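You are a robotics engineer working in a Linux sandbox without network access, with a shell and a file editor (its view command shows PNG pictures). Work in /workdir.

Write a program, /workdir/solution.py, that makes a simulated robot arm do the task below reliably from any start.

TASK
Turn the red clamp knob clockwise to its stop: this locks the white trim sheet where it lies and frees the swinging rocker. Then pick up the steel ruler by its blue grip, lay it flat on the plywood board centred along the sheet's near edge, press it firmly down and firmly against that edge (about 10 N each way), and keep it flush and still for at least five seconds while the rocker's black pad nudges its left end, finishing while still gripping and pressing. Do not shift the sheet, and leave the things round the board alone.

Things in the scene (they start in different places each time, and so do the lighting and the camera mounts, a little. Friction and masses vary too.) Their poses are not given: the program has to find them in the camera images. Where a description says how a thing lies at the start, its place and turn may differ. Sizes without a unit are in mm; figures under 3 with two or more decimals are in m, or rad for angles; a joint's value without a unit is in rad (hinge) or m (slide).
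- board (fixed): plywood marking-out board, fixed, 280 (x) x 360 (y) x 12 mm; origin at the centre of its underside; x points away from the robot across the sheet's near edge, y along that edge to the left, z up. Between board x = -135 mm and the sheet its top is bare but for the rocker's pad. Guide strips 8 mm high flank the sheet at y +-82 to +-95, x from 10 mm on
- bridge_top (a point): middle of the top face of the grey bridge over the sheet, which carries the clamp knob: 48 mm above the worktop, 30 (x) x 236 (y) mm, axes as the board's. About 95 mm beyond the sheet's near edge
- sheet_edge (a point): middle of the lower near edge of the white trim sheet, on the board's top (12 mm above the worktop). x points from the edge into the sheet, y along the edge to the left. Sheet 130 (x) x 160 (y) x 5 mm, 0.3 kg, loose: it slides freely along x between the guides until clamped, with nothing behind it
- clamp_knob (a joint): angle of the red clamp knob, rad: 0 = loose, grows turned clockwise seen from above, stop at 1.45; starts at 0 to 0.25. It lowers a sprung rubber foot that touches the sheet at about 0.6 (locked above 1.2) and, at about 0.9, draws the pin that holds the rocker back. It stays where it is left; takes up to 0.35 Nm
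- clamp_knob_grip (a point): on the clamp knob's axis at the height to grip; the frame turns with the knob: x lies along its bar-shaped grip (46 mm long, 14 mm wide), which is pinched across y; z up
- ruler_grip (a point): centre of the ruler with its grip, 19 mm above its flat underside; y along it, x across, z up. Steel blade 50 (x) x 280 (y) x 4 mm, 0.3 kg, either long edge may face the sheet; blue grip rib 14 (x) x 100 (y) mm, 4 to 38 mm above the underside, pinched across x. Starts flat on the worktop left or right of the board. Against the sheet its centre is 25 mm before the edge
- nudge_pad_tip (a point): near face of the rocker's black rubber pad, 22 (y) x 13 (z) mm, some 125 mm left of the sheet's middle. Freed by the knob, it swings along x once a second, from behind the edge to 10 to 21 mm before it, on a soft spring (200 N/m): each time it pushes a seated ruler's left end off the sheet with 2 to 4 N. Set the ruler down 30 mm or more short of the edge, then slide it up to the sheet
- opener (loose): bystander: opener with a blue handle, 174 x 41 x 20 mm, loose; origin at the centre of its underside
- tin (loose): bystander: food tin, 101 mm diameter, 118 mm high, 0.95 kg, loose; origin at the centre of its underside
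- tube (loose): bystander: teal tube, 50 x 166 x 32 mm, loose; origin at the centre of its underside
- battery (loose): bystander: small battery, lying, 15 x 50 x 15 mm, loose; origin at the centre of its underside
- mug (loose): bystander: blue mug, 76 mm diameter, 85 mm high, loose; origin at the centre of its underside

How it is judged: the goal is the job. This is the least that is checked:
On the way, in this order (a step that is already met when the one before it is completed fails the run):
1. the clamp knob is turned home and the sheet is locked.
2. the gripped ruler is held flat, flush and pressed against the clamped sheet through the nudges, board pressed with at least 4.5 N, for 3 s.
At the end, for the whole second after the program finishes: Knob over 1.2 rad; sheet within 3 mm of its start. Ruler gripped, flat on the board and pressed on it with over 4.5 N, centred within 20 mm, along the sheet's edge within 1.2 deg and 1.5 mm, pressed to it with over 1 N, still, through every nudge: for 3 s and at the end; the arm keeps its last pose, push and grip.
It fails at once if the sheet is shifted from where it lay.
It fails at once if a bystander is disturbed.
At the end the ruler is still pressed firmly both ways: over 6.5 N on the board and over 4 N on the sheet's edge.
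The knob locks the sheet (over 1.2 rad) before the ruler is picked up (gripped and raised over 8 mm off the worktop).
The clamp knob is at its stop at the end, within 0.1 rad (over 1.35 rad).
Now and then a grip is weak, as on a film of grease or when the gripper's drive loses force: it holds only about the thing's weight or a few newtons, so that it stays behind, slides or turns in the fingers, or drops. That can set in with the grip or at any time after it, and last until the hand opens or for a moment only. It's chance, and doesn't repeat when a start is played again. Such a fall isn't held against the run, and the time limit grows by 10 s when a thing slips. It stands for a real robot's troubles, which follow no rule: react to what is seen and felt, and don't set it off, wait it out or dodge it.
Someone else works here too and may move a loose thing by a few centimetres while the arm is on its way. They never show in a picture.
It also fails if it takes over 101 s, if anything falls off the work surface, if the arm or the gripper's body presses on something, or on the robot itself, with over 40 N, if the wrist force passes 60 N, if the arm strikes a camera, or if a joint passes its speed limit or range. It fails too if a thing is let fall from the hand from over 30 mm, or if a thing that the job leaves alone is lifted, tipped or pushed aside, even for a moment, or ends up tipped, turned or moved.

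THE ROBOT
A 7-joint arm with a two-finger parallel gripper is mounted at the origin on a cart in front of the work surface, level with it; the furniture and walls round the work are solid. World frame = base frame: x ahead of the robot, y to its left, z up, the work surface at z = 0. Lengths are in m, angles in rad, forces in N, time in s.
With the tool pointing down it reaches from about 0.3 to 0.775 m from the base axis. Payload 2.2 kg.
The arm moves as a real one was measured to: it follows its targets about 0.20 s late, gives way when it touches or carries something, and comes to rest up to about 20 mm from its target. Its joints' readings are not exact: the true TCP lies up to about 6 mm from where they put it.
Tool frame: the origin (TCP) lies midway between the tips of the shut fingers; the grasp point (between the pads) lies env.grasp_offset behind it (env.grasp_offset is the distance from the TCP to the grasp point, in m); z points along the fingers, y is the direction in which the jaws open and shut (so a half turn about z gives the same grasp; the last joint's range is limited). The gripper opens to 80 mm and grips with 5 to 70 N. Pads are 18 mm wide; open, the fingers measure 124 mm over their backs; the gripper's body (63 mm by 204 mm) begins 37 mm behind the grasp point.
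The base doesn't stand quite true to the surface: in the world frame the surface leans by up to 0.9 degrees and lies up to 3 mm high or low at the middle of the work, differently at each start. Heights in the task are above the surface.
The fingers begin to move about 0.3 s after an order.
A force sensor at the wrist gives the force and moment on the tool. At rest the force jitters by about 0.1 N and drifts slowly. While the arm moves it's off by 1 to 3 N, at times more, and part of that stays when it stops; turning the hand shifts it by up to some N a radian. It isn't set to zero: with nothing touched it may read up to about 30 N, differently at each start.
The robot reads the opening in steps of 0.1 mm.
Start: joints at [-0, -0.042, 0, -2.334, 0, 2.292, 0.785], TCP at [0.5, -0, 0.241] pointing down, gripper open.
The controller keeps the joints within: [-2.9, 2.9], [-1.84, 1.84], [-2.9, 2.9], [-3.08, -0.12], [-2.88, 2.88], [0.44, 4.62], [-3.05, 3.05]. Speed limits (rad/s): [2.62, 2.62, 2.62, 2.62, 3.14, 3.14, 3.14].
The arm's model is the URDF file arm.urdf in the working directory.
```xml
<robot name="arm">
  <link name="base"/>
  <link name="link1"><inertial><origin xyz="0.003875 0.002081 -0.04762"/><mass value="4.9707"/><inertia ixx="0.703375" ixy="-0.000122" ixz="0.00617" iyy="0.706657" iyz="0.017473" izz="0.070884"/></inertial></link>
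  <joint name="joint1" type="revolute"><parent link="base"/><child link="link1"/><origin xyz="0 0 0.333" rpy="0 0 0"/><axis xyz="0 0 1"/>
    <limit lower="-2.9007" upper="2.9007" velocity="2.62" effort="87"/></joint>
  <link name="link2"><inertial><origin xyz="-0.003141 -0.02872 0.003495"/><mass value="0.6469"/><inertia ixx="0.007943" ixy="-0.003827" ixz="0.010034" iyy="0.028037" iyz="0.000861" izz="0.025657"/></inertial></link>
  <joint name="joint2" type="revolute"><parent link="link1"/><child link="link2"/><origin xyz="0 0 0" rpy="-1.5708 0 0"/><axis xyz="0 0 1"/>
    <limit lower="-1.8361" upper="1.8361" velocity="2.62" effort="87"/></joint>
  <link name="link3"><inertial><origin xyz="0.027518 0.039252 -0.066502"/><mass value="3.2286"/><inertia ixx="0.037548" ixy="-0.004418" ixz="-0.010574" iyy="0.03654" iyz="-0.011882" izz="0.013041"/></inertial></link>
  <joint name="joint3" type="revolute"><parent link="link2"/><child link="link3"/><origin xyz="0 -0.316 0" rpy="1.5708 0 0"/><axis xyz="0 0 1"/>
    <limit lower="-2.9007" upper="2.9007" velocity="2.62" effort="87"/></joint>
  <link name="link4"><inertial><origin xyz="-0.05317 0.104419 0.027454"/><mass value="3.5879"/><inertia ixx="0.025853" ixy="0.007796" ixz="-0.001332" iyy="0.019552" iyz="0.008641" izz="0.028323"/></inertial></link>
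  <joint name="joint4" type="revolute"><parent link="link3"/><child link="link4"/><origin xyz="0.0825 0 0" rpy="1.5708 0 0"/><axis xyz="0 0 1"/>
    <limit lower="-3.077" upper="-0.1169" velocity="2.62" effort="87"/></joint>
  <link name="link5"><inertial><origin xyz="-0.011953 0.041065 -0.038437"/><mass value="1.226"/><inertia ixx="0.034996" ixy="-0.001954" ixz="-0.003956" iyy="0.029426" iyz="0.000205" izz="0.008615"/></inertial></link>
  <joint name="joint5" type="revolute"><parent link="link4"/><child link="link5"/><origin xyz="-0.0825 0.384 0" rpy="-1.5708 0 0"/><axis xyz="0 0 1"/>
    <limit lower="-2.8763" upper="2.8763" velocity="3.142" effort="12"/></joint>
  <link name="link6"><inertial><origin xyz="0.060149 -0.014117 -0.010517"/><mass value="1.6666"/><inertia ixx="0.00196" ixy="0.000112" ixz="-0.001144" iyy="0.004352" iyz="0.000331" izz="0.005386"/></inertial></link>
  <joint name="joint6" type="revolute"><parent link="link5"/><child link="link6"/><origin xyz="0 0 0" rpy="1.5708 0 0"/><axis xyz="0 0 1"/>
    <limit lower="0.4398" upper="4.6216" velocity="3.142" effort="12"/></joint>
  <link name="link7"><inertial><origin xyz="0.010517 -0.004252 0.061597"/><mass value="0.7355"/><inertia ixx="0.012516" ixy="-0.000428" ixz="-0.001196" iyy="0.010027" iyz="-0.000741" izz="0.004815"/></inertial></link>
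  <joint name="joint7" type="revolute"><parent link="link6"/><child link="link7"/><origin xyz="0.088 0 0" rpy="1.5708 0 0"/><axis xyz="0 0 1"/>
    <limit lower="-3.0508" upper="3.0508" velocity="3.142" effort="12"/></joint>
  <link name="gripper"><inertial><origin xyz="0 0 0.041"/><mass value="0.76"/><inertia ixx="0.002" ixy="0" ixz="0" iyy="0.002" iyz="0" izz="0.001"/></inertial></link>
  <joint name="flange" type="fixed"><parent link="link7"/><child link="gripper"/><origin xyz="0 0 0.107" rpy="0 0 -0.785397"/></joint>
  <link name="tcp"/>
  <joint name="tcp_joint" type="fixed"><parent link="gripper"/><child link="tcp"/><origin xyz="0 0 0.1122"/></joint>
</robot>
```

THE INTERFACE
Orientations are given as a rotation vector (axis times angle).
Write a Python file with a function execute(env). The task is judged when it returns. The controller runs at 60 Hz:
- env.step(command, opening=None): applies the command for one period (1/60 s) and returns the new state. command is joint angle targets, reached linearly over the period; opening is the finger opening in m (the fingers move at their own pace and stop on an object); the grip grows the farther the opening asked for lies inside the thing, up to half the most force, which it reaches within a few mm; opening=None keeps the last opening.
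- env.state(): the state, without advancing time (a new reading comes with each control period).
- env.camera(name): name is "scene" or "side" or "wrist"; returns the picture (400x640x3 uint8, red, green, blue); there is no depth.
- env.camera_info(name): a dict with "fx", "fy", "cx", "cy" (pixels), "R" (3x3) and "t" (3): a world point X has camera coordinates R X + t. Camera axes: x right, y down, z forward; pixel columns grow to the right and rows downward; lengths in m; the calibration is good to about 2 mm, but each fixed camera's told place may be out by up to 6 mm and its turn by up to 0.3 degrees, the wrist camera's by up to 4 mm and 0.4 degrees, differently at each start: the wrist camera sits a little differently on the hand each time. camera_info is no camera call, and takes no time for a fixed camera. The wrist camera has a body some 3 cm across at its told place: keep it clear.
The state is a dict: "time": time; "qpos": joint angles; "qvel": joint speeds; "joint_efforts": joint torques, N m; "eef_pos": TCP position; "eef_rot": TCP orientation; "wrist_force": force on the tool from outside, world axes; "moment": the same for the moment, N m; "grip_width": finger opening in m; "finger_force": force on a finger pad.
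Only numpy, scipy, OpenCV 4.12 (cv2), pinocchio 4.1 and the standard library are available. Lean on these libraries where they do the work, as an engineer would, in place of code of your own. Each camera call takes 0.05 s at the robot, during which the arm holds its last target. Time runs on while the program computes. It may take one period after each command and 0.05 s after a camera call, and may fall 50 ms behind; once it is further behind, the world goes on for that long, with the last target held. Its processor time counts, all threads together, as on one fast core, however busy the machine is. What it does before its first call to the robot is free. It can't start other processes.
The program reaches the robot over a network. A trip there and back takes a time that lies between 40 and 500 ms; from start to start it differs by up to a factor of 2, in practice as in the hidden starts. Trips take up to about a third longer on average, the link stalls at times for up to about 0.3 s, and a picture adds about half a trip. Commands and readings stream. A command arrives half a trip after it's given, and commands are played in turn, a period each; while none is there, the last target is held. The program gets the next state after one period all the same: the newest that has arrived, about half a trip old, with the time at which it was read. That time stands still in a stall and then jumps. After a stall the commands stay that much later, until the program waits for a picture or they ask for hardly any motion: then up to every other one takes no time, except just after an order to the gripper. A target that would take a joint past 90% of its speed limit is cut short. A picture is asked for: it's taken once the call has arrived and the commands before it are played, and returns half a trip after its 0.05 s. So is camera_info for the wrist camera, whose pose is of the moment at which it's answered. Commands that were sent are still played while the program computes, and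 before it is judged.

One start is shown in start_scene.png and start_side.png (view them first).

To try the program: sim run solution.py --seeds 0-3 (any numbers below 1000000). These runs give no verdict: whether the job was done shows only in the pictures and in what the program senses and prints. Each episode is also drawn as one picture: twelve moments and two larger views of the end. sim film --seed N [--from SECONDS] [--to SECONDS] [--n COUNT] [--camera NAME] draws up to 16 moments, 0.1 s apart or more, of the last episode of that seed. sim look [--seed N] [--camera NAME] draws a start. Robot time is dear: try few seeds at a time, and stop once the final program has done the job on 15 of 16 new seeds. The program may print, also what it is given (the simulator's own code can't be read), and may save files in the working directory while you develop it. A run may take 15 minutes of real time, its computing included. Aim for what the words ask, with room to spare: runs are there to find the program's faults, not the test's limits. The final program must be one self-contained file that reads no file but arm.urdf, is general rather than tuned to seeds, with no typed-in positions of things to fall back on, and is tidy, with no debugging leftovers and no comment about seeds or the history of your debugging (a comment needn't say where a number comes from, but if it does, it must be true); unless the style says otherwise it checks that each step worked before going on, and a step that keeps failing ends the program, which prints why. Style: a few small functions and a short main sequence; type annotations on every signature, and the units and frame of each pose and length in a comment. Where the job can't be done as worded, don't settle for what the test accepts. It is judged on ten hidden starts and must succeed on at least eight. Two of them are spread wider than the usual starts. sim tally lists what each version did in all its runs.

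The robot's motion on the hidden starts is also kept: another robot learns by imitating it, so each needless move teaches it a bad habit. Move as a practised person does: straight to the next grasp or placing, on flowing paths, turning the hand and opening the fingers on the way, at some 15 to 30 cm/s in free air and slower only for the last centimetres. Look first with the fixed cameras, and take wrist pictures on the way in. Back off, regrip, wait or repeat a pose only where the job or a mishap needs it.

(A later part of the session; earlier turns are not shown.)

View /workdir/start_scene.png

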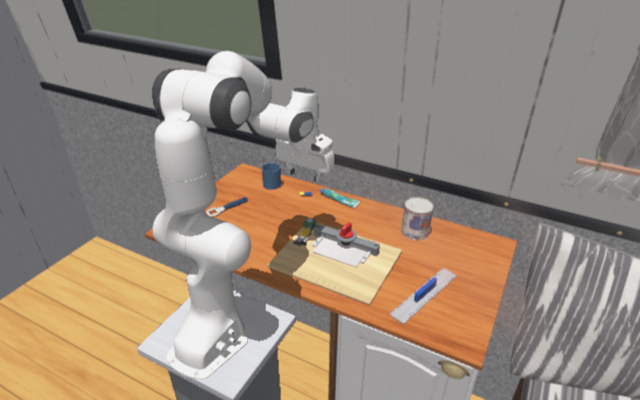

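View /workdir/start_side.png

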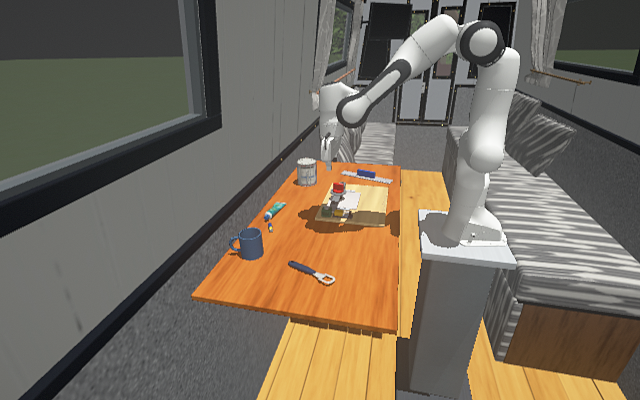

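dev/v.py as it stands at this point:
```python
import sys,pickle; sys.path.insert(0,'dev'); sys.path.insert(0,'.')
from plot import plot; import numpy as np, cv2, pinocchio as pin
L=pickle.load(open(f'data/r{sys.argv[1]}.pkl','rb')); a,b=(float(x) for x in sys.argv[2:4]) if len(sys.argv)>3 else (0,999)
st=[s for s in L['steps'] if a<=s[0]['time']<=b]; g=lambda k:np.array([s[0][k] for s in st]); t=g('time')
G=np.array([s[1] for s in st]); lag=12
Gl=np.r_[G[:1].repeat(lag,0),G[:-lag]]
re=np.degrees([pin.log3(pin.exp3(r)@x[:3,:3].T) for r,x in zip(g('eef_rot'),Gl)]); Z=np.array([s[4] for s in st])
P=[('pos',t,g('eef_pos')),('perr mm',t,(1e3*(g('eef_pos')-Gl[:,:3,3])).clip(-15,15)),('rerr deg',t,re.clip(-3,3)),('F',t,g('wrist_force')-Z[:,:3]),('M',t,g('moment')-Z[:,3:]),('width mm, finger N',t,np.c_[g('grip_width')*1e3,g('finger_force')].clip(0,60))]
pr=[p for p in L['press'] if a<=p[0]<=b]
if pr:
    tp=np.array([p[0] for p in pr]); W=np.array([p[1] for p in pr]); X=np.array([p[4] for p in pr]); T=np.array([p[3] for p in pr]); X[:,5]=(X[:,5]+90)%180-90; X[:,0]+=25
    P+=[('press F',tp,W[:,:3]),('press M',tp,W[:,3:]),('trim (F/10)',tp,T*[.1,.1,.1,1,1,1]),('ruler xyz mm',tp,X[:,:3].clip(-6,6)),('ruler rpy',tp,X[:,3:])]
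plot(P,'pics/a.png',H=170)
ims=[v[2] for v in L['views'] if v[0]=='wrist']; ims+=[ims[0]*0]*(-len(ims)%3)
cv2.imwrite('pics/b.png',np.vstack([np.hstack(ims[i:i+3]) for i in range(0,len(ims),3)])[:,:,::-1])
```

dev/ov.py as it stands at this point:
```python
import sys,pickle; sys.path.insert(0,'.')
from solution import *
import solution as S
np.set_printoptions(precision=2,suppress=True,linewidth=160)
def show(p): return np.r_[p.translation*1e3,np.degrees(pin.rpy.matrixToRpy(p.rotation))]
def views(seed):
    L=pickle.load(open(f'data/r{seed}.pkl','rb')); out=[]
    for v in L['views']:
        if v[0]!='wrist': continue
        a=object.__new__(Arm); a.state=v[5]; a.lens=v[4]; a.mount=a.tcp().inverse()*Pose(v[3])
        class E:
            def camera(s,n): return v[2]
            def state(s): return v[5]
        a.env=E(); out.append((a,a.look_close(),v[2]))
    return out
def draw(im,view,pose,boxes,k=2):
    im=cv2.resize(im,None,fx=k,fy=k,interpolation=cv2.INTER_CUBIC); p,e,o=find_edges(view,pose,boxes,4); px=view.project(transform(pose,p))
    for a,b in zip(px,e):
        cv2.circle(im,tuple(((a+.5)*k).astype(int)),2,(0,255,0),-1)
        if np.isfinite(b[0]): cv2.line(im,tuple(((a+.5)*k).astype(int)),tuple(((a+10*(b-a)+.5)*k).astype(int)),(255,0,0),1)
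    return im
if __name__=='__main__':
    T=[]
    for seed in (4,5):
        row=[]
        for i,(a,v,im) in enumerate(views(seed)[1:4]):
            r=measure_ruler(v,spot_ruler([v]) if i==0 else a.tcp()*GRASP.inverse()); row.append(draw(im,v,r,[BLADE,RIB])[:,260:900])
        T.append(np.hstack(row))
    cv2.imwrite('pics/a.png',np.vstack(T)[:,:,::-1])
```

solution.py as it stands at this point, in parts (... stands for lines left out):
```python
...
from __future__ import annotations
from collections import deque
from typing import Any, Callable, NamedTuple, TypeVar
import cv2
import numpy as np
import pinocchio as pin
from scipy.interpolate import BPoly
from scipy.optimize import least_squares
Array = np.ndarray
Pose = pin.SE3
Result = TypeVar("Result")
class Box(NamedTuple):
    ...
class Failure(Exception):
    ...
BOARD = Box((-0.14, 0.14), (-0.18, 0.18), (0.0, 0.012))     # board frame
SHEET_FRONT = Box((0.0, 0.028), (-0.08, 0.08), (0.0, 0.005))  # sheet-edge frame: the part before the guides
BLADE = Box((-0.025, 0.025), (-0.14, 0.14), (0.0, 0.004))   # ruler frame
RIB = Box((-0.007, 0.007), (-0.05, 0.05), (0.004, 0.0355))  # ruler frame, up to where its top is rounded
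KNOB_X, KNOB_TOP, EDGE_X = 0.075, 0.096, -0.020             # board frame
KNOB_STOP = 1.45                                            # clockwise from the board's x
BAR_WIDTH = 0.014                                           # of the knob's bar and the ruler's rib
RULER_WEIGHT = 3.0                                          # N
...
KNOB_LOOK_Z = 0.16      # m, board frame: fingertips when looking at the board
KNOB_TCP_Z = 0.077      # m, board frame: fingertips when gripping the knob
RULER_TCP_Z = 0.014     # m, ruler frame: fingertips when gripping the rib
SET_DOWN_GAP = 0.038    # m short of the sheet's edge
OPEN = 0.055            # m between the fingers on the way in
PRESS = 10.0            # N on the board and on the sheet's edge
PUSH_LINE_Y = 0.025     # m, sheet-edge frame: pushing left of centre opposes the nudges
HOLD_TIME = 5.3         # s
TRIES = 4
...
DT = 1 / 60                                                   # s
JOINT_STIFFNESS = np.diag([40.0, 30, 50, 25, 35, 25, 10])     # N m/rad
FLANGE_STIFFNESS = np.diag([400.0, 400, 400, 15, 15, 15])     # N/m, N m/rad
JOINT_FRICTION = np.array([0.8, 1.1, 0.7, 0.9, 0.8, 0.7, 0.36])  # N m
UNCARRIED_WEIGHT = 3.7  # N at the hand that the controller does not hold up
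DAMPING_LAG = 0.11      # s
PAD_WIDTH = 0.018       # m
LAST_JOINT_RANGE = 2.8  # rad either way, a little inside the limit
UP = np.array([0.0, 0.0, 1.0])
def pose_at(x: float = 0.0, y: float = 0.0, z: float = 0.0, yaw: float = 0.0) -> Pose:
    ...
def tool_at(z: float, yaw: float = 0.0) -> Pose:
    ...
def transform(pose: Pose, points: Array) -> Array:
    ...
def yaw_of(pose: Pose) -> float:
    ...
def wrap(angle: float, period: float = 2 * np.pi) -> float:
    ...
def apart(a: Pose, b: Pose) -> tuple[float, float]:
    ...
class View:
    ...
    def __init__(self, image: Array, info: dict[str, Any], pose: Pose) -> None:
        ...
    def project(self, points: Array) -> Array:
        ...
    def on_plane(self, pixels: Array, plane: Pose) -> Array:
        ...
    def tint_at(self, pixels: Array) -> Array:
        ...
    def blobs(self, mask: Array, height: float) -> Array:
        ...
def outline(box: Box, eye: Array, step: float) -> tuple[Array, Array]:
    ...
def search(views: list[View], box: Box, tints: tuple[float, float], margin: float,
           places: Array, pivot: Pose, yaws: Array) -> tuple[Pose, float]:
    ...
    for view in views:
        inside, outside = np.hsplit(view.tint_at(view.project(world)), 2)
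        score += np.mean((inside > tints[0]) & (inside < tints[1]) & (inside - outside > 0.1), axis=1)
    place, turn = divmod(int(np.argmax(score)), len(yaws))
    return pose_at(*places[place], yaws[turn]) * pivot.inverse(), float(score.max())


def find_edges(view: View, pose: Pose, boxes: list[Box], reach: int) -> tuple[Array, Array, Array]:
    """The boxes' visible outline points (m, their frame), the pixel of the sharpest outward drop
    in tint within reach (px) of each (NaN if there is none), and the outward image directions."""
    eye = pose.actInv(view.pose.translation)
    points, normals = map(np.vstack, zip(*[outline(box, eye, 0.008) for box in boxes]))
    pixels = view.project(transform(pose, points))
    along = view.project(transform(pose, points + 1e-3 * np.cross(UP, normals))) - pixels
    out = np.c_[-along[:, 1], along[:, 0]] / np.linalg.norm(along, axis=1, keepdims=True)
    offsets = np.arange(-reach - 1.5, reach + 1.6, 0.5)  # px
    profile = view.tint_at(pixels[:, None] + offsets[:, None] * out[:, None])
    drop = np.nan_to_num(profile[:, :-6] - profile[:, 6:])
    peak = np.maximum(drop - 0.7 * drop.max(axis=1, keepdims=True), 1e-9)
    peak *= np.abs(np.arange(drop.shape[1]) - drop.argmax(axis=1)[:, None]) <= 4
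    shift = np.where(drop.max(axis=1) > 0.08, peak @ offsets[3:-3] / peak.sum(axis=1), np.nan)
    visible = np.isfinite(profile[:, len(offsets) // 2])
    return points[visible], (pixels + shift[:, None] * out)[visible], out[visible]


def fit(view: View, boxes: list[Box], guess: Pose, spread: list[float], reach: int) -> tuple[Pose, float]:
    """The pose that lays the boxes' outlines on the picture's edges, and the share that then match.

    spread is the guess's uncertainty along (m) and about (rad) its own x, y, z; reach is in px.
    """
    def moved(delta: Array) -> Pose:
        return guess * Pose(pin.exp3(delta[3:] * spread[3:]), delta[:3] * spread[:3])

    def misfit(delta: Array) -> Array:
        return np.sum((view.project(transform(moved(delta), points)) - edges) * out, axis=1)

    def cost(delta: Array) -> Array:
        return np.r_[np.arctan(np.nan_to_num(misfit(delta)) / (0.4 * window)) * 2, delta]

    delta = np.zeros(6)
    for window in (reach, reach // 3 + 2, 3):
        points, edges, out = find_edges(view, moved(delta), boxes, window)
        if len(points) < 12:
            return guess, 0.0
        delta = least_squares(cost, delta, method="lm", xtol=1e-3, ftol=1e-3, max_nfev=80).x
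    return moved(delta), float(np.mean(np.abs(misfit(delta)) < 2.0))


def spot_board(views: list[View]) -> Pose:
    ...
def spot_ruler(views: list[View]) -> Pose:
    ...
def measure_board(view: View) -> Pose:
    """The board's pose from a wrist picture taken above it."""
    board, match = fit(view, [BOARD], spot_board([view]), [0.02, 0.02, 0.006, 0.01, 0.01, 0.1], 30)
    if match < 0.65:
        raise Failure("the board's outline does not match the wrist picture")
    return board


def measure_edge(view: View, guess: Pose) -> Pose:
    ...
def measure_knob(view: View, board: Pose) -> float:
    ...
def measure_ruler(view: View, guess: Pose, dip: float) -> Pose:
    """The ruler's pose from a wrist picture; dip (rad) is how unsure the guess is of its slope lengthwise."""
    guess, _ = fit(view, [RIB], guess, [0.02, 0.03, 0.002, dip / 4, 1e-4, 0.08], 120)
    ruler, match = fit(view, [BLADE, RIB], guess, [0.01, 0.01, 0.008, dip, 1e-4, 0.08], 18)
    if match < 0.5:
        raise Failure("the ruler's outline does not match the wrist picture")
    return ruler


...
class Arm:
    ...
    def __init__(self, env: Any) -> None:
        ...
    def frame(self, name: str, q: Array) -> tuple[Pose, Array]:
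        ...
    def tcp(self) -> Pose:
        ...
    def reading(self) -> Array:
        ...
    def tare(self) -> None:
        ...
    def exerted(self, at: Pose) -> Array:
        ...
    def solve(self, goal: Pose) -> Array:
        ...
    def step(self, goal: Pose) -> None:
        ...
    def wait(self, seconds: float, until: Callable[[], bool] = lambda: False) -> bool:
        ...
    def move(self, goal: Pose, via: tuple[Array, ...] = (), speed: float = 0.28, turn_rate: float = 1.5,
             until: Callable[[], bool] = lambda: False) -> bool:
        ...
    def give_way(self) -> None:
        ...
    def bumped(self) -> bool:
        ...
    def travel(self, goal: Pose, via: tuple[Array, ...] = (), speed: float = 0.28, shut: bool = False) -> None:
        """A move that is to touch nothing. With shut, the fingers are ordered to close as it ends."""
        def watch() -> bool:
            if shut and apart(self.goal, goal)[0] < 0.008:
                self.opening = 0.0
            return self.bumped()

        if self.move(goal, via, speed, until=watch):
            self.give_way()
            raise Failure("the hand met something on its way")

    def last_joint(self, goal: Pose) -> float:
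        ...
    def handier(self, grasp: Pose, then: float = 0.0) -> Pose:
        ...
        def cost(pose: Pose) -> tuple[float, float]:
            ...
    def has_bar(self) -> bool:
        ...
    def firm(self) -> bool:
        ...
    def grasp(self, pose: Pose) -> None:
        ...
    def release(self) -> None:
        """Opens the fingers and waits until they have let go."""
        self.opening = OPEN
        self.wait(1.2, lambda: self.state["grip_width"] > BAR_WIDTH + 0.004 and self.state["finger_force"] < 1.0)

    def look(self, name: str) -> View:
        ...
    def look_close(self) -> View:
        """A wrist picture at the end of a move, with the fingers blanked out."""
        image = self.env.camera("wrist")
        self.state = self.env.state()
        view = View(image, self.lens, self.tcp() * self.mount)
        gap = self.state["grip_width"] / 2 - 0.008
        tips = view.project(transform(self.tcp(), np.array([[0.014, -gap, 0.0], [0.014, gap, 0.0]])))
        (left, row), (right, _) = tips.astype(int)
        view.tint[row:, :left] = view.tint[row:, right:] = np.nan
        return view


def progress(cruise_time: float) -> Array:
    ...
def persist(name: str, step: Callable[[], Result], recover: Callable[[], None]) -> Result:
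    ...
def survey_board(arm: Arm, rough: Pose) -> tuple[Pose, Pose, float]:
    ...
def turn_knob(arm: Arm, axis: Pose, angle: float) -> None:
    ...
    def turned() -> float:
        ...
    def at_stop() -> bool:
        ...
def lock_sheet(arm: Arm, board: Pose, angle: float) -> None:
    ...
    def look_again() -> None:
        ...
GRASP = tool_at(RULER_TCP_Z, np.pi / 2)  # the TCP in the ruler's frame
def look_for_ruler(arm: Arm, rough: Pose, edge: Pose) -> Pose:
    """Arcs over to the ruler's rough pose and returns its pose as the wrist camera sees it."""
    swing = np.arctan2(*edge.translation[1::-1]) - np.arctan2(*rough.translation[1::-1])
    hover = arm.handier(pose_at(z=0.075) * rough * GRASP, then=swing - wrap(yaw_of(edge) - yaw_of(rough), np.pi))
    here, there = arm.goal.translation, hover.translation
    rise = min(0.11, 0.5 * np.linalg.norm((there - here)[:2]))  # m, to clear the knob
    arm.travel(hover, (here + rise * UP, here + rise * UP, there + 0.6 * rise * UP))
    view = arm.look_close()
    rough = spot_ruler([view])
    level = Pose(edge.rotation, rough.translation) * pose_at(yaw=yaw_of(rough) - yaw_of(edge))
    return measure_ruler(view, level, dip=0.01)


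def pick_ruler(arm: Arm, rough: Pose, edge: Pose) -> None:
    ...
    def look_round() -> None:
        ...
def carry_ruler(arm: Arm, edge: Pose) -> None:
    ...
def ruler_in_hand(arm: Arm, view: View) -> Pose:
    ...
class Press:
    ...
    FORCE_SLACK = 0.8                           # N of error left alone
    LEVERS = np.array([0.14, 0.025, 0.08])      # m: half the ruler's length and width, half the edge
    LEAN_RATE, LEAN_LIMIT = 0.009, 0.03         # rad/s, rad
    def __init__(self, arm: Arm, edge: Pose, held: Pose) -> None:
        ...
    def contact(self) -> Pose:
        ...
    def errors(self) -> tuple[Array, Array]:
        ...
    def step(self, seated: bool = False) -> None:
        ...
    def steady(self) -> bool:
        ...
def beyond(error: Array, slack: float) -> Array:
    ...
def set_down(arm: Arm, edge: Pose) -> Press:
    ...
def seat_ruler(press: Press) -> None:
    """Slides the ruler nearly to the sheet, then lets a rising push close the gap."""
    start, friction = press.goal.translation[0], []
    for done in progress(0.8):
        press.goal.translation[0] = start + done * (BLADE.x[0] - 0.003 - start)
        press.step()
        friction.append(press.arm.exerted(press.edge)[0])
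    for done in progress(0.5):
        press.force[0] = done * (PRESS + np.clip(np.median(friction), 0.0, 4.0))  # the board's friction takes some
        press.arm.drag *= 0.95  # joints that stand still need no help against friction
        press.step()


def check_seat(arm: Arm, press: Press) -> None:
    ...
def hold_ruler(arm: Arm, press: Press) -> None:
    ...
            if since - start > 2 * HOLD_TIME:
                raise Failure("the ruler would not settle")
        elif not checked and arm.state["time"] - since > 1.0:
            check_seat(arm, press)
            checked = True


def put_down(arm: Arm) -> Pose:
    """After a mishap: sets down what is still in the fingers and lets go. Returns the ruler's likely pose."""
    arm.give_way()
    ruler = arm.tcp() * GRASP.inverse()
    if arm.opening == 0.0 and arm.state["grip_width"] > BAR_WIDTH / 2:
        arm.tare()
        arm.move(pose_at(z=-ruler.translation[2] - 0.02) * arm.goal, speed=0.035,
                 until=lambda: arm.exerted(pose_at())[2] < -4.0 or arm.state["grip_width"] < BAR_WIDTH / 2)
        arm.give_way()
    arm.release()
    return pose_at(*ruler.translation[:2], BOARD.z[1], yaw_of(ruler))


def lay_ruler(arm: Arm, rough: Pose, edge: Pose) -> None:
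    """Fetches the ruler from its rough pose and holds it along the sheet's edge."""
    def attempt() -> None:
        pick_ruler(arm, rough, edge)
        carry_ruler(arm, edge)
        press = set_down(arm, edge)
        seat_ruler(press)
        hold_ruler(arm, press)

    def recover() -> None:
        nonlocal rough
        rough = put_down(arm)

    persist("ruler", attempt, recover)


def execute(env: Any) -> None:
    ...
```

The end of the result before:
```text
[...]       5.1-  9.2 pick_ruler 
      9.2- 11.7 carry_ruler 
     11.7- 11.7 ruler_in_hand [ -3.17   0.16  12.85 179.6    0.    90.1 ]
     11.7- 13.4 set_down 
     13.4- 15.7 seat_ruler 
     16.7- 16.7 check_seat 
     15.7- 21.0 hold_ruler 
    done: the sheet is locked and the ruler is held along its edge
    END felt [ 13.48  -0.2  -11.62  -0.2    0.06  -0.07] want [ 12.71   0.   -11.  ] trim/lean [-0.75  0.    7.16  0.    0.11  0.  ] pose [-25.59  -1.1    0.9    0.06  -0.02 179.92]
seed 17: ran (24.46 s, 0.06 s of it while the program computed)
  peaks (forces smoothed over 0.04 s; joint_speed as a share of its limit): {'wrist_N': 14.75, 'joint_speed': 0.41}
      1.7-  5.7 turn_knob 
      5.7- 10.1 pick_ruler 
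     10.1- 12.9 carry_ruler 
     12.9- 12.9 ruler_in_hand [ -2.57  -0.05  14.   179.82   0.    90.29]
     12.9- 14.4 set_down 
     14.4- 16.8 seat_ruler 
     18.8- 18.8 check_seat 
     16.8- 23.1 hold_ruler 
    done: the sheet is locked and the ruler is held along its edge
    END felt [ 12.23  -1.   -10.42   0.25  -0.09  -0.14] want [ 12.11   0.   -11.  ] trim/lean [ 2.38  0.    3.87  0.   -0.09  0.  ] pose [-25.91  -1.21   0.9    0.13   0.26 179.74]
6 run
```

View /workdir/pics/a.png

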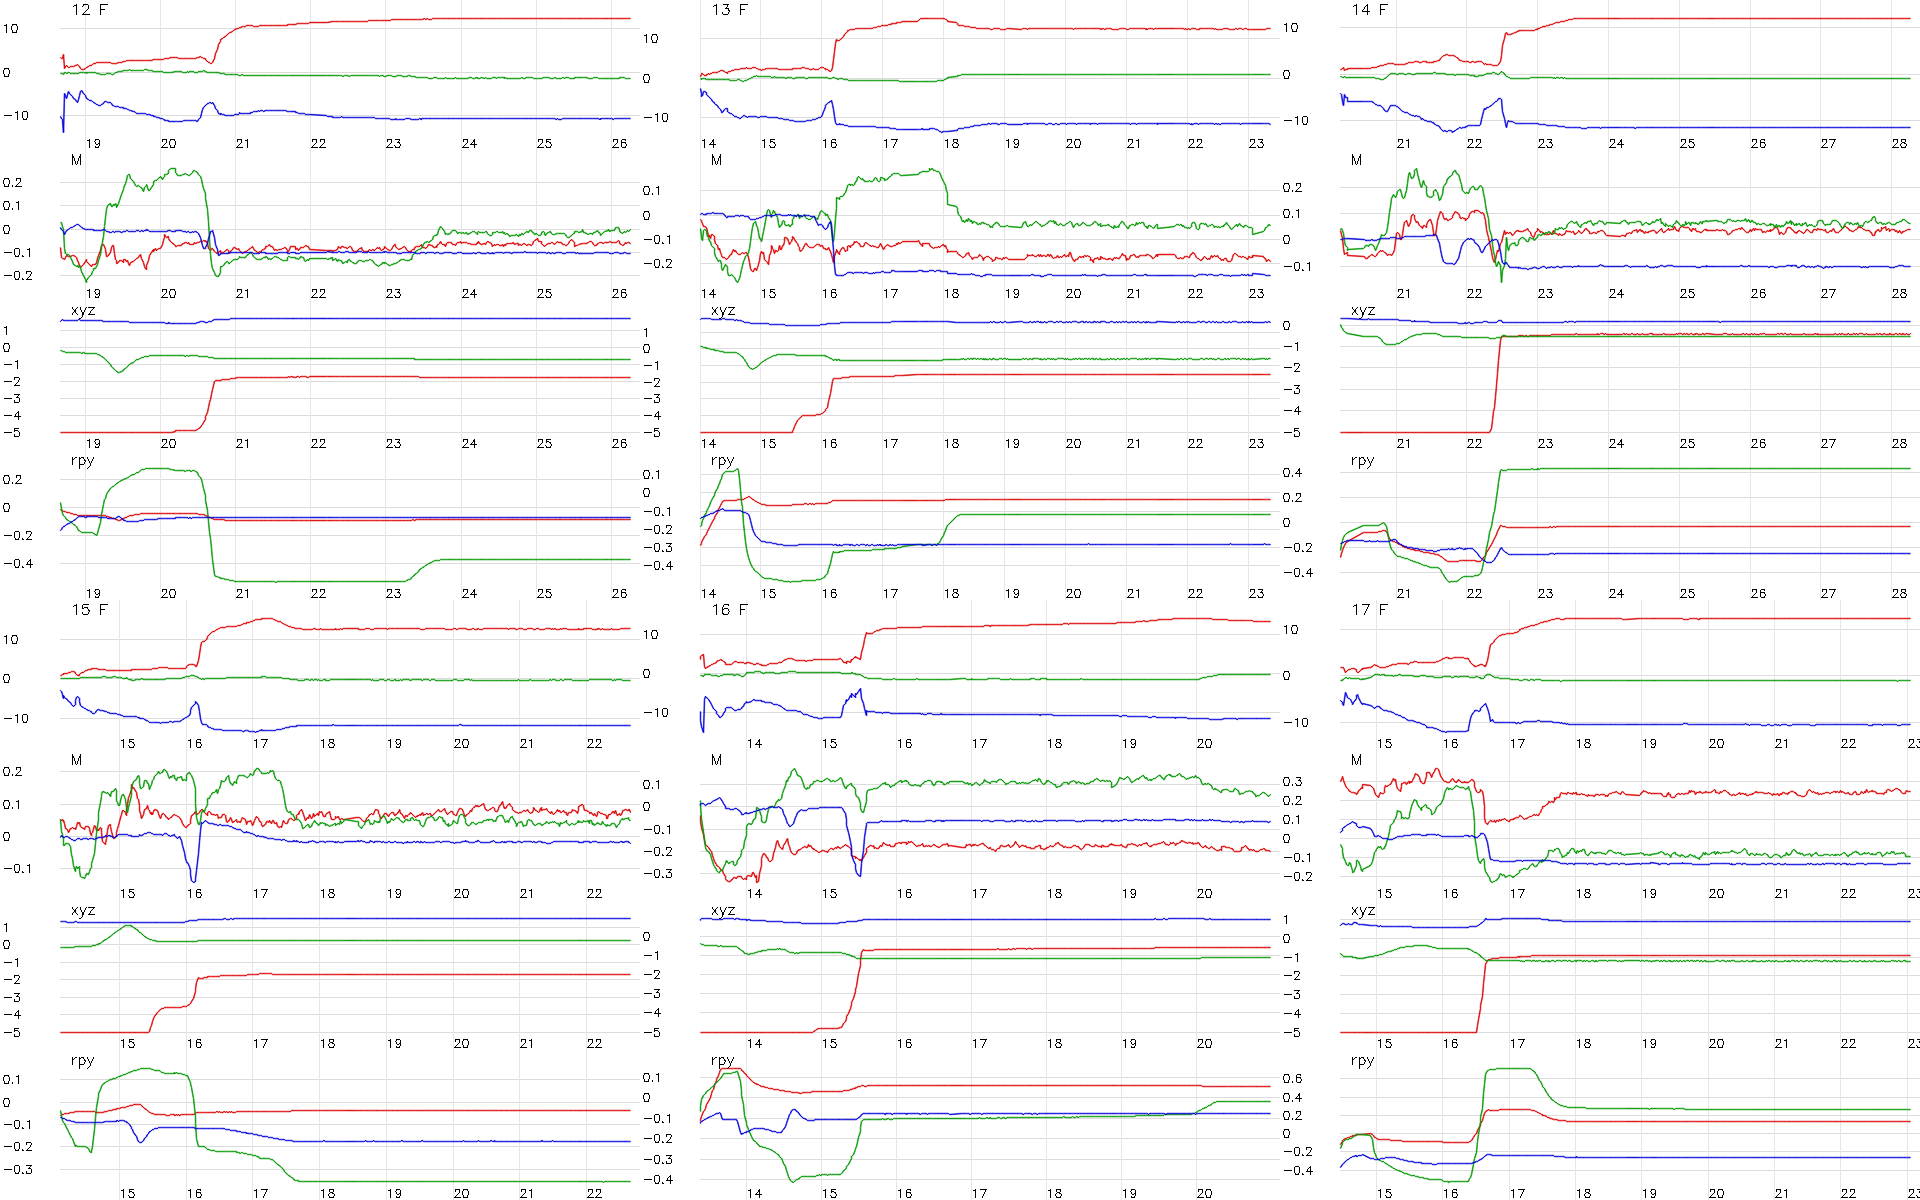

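```bash
cd /workdir; awk '/^seed 14/,/^seed 15/' data/last.log | head -30; awk '/^seed 12/,/^seed 13/' data/last.log | head -18; python dev/v.py 14; cp pics/b.png pics/c.png;  python dev/v.py 12 8 15
```

View /workdir/pics/c.png

View /workdir/pics/a.png

```text
seed 14: ran (29.81 s, 0.38 s of it while the program computed)
  peaks (forces smoothed over 0.04 s; joint_speed as a share of its limit): {'wrist_N': 14.3, 'joint_speed': 0.41}
  printed:
      0.0-  0.0 search [ 466.9  -124.88    0.      0.     -0.      5.  ] 1.833
      0.0-  0.0 search [566.8 407.7   0.    0.   -0.   56. ] 1.231
      1.5-  1.5 search [ 472.07 -143.98    0.      0.     -0.     10.  ] 0.611
      1.5-  1.5 fit [ 467.16 -142.16   -0.7    -0.81   -0.62    7.98] 0.941
      1.5-  1.5 fit [ 448.67 -144.44   12.64   -0.81   -0.63    7.86] 0.583
      1.5-  1.5 measure_knob 0.18
      1.5-  5.3 turn_knob 
      8.0-  8.0 search [578.96 389.74   0.     0.    -0.    56.  ] 0.654
      8.0-  8.0 fit [572.   410.05 -16.67   0.03   0.26  63.13] 0.188
    ruler: the ruler's outline does not match the wrist picture; trying again
      8.0-  8.0 search [572.54 403.92   0.     0.    -0.    60.  ] 1.077
      9.1-  9.1 search [577.   387.83   0.     0.    -0.    56.  ] 0.654
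      9.1-  9.1 fit [573.44 405.51 -10.43  -0.57   0.29  62.72] 0.219
    ruler: the ruler's outline does not match the wrist picture; trying again
      9.1-  9.1 search [572.98 403.88   0.     0.    -0.    60.  ] 1.038
     10.2- 10.2 search [576.37 387.95   0.     0.    -0.    56.  ] 0.654
     10.2- 10.2 fit [572.12 405.55 -10.94  -0.55   0.29  62.98] 0.221
    ruler: the ruler's outline does not match the wrist picture; trying again
     10.2- 10.2 search [572.82 403.86   0.     0.    -0.    60.  ] 1.038
     11.3- 11.3 search [576.33 387.92   0.     0.    -0.    56.  ] 0.654
     11.3- 11.3 fit [572.88 405.51 -10.23  -0.59   0.28  62.58] 0.208
      5.3- 11.3 pick_ruler FAIL the ruler's outline does not match the wrist picture
    ruler: the ruler's outline does not match the wrist picture; trying again
     11.3- 12.0 put_down [ 573.52  402.28   12.      0.      0.   -120.13]
     12.5- 12.5 search [574.24 388.76   0.     0.    -0.    56.  ] 0.692
     12.5- 12.5 fit [574.48 404.34  -8.37  -0.75   0.29  62.71] 0.196
    ruler: the ruler's outline does not match the wrist picture; trying again
seed 12: ran (27.85 s, 0.3 s of it while the program computed)
  peaks (forces smoothed over 0.04 s; joint_speed as a share of its limit): {'wrist_N': 14.86, 'joint_speed': 0.41}
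  printed:
      0.0-  0.0 search [557.46 -97.15   0.     0.     0.    -7.5 ] 1.75
      0.0-  0.0 search [581.14 280.69   0.     0.    -0.   124.  ] 1.885
      1.9-  1.9 search [ 563.75 -104.6     0.      0.      0.     -7.5 ] 0.611
      1.9-  1.9 fit [ 561.08 -106.85    2.2    -0.91   -0.91   -5.51] 0.942
      1.9-  1.9 fit [ 539.57 -104.53   14.88   -0.9    -0.91   -5.56] 0.6
      1.9-  1.9 measure_knob 0.055
      1.9-  6.1 turn_knob 
      8.3-  8.3 search [586.52 275.38   0.     0.    -0.   124.  ] 0.692
      8.3-  8.3 fit [586.34 273.48   3.89  -1.05   1.28 125.54] 1.0
      6.1- 10.2 pick_ruler 
     10.2- 10.7 carry_ruler FAIL the ruler slipped out of the fingers
    ruler: the ruler slipped out of the fingers; trying again
     10.7- 12.0 put_down [571.76 259.56  12.     0.     0.   -49.78]
     12.5- 12.5 search [585.47 270.     0.     0.    -0.   124.  ] 0.692
     12.5- 12.5 fit [584.4  267.29   2.61  -0.48   1.28 126.84] 1.0
```

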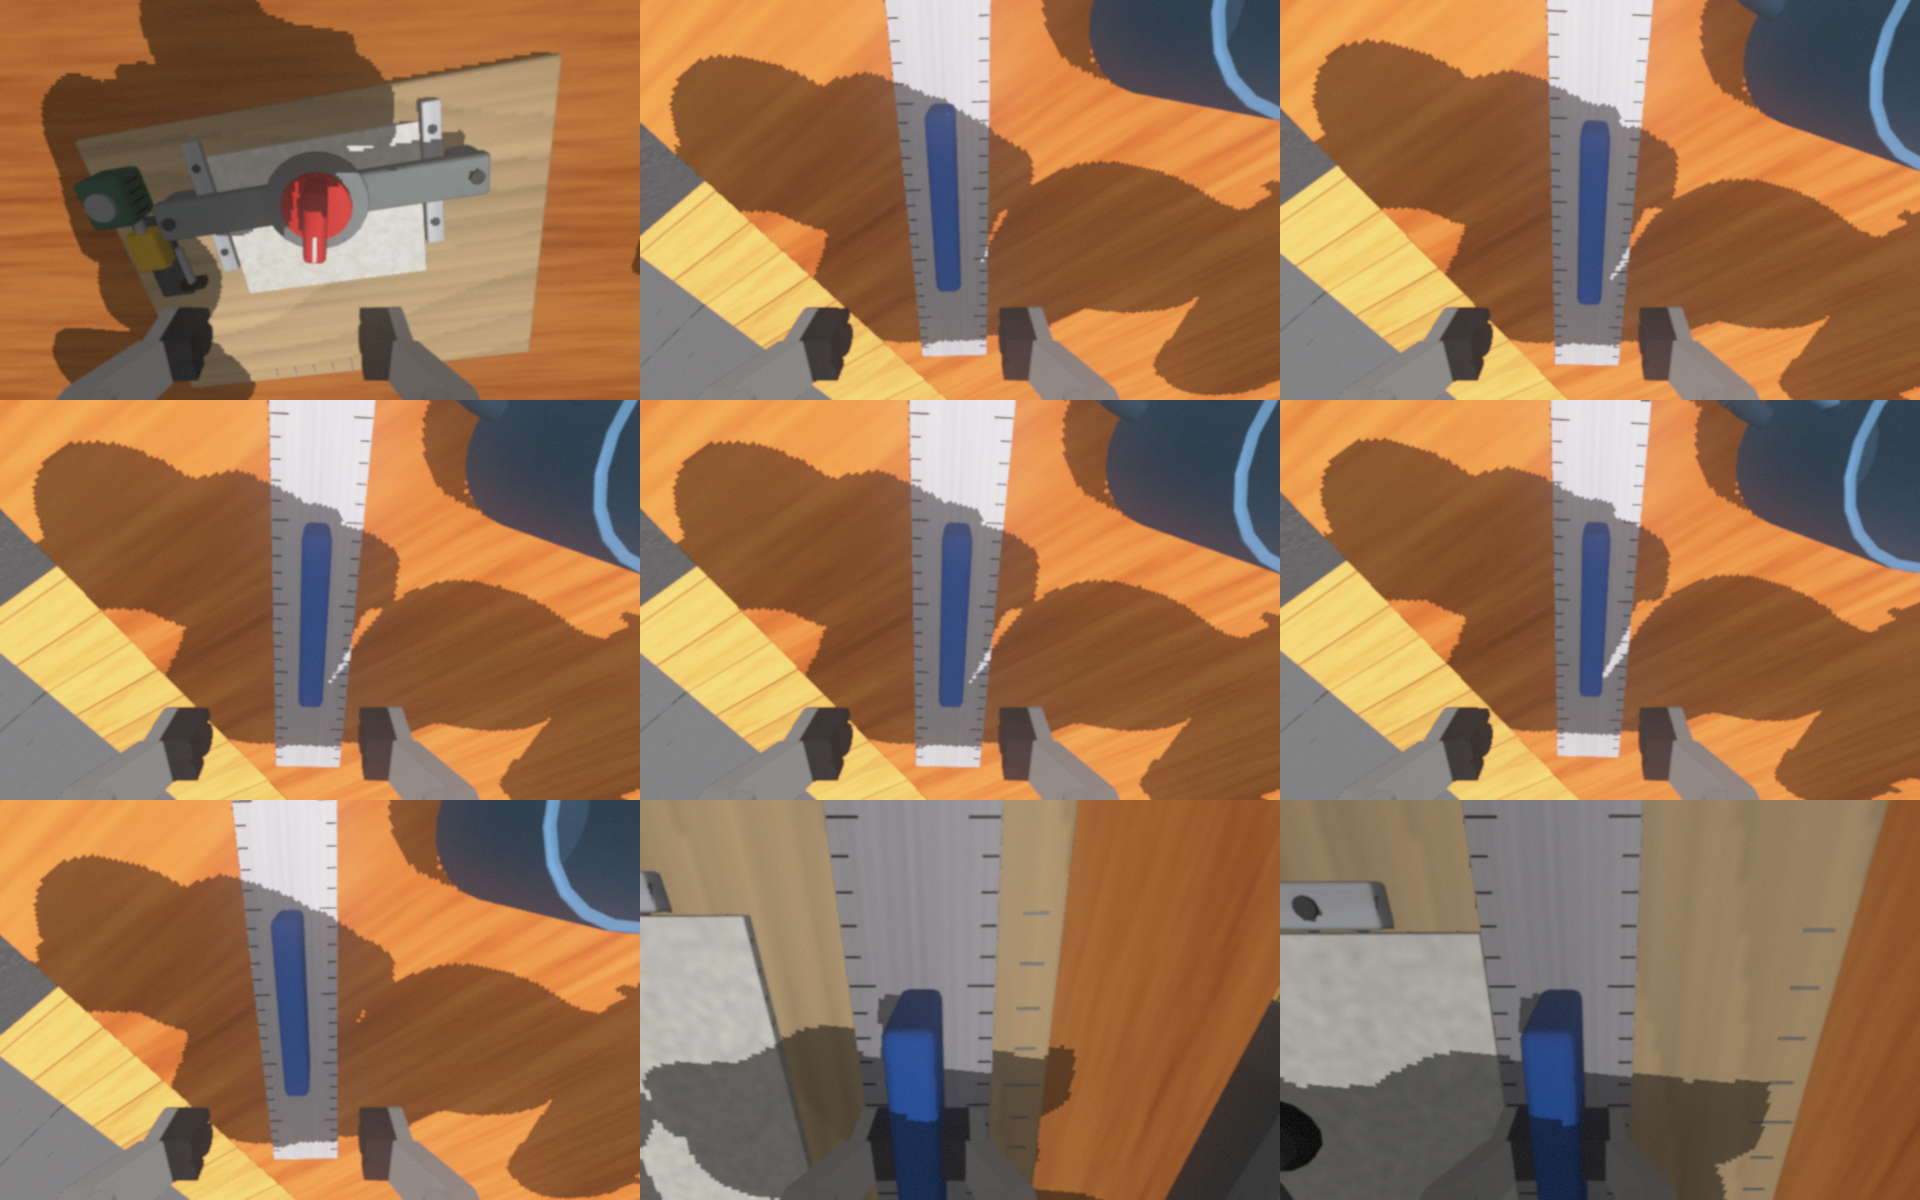

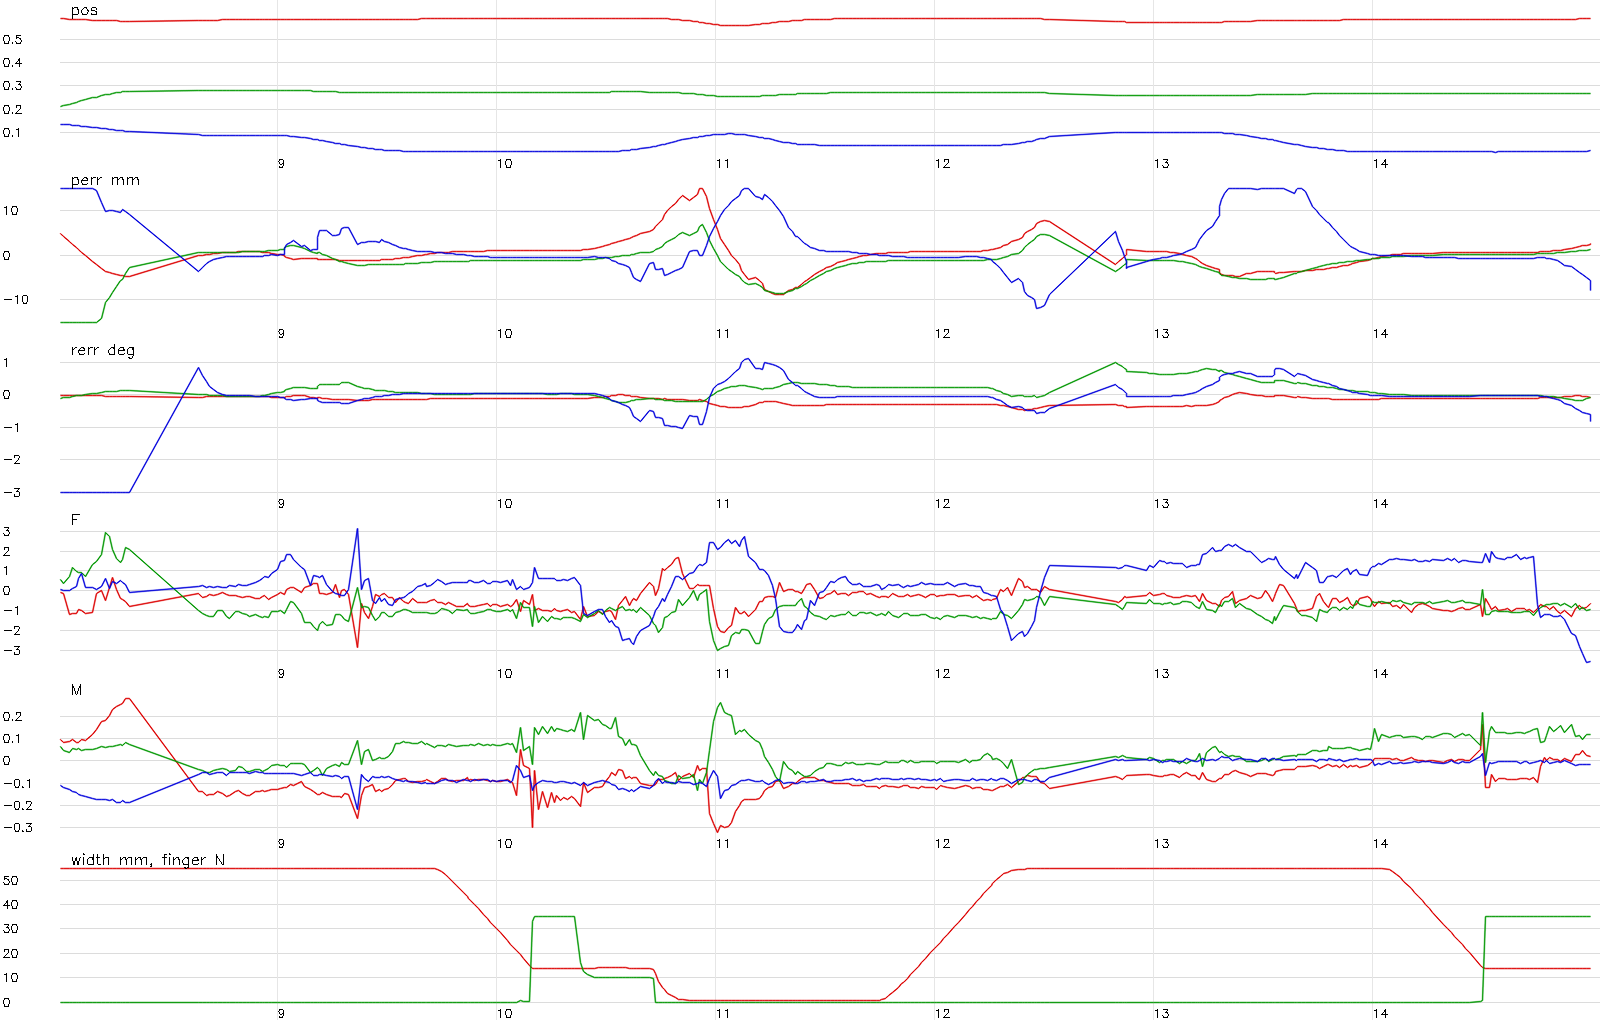

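```bash
cd /workdir; python - <<'E'
s=open('solution.py').read()
def rep(a,b):
    global s
    assert s.count(a)==1,a
    s=s.replace(a,b)
rep('''def find_edges(view: View, pose: Pose, boxes: list[Box], reach: int) -> tuple[Array, Array, Array]:
    """The boxes' visible outline points (m, their frame), the pixel of the sharpest outward drop
    in tint within reach (px) of each (NaN if there is none), and the outward image directions."""
''','''def find_edges(view: View, pose: Pose, boxes: list[Box], reach: int, floor: float) -> tuple[Array, Array, Array]:
    """Seeks the sharpest outward drop in tint, above floor, within reach (px) of the boxes' outlines.

    Returns the visible outline points (m, boxes' frame), their edges (px; NaN if none) and outward directions.
    """
''')
rep("profile = view.tint_at(pixels[:, None] + offsets[:, None] * out[:, None])","profile = np.maximum(view.tint_at(pixels[:, None] + offsets[:, None] * out[:, None]), floor)")
rep("def fit(view: View, boxes: list[Box], guess: Pose, spread: list[float], reach: int) -> tuple[Pose, float]:",
    "def fit(view: View, boxes: list[Box], guess: Pose, spread: list[float], reach: int,\n        floor: float = -1.0) -> tuple[Pose, float]:")
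rep("boxes, window)","boxes, window, floor)")
rep("dip / 4, 1e-4, 0.08], 120)","dip / 4, 1e-4, 0.08], 120, floor=0.08)  # blue only")
rep("level, dip=0.01)","level, dip=0.025)")
rep("if match < 0.65","if match < 0.6")
rep("        press.arm.drag *= 0.95  # joints that stand still need no help against friction\n","        if done > 0.6:\n            press.arm.drag *= 0.92  # joints that have come to a stand need no help against friction\n")
rep('''            self.give_way()
            raise Failure("the hand met''','''            self.opening = OPEN
            self.give_way()
            raise Failure("the hand met''')
rep('"""A move that is to touch nothing.','"""An empty-handed move that is to touch nothing.')
rep("        self.state = self.env.state()\n        view =","        self.state = self.env.state()\n        self.readings.extend([self.reading()] * self.readings.maxlen)\n        view =")
a=s.index("def put_down"); b=s.index("def lay_ruler")
s=s[:a]+'''def let_go(arm: Arm, edge: Pose) -> Pose:
    """After a mishap: leaves the ruler supported and clear of the pad. Returns where it should be."""
    def gripping() -> bool:
        return arm.opening == 0.0 and arm.state["grip_width"] > BAR_WIDTH - 0.003

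    if gripping():
        arm.give_way()
        x, y, z = edge.actInv((arm.tcp() * GRASP.inverse()).translation)  # m, the ruler in the edge's frame
        if z > 0.006:
            arm.tare()
            arm.move(pose_at(z=-z - 0.03) * arm.goal, speed=0.035,
                     until=lambda: arm.exerted(edge)[2] < -3.0 or not gripping())
            arm.give_way()
        elif abs(y) < SHEET_FRONT.y[1] and x > BLADE.x[0] - SET_DOWN_GAP / 2:
            arm.move(pose_at(*-SET_DOWN_GAP * edge.rotation[:, 0]) * arm.goal, speed=0.08)
    ruler = arm.tcp() * GRASP.inverse()
    arm.push = np.zeros(6)
    arm.release()
    return pose_at(*ruler.translation[:2], BOARD.z[1], yaw_of(ruler))


'''+s[b:]
rep("rough = put_down(arm)","rough = let_go(arm, edge)")
open('solution.py','w').write(s)
E
sed -i "s/'put_down'/'let_go'/" dev/h.py; sed -i 's/boxes,4)/boxes,4,-1)/' dev/ov.py
cat > dev/t4.py <<'E'
import sys; sys.path.insert(0,'dev')
from ov import *
rng=np.random.default_rng(0)
V=lambda im,c:View(im,c,Pose(c['R'],c['t']).inverse())
for seed in map(int,sys.argv[1:]):
    L=pickle.load(open(f'data/r{seed}.pkl','rb')); fv=[V(v[2],v[4]) for v in L['views'][:2]]
    r=spot_ruler(fv); pl=np.vstack([v.blobs(v.blueness>l,0.02) for v in fv for l in (1.1,1.4)]); far=np.linalg.norm(pl-r.translation,axis=1)>0.07
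    ya=np.radians(np.arange(0,180,4)); sc=[search(fv,BLADE,(-.2,.15),.01,p,pose_at(),ya)[1] for p in (pl[~far],pl[far])]
    vs=views(seed); b=measure_board(vs[0][1]); out=[]
    for a,v,im in vs[1:]:
        if a.state['grip_width']>0.03:
            r=spot_ruler([v]); g=Pose(b.rotation,r.translation)*pose_at(yaw=yaw_of(r)-yaw_of(b)); dip=.025
        else: g=a.tcp()*GRASP.inverse(); dip=.04
        m=measure_ruler(v,g,dip); worst=0; bad=0
        for k in range(8):
            try: worst=max(worst,apart(m,measure_ruler(v,m*pose_at(*rng.uniform(-1,1,4)*[.008,.025,.008,.06]),dip))[0])
            except Failure: bad+=1
        out.append(f"{'T' if dip<.03 else 'H'} dip{show(g.inverse()*m)[3]:.1f} w{worst*1e3:.1f}/{bad}")
    print(seed,np.round(sc,2),int((~far).sum()),' | '.join(out))
E
OMP_NUM_THREADS=1 python dev/t4.py 2 4 5 6 7 8 9 10 11 12 13 14 15 16 17
```

```text
Traceback (most recent call last):
  File "/workdir/dev/t4.py", line 9, in <module>
    vs=views(seed); b=measure_board(vs[0][1]); out=[]
  File "/workdir/dev/ov.py", line 14, in views
    a.env=E(); out.append((a,a.look_close(),v[2]))
                             ~~~~~~~~~~~~^^
  File "/workdir/solution.py", line 435, in look_close
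    self.readings.extend([self.reading()] * self.readings.maxlen)
    ^^^^^^^^^^^^^
AttributeError: 'Arm' object has no attribute 'readings'. Did you mean: 'reading'?
```

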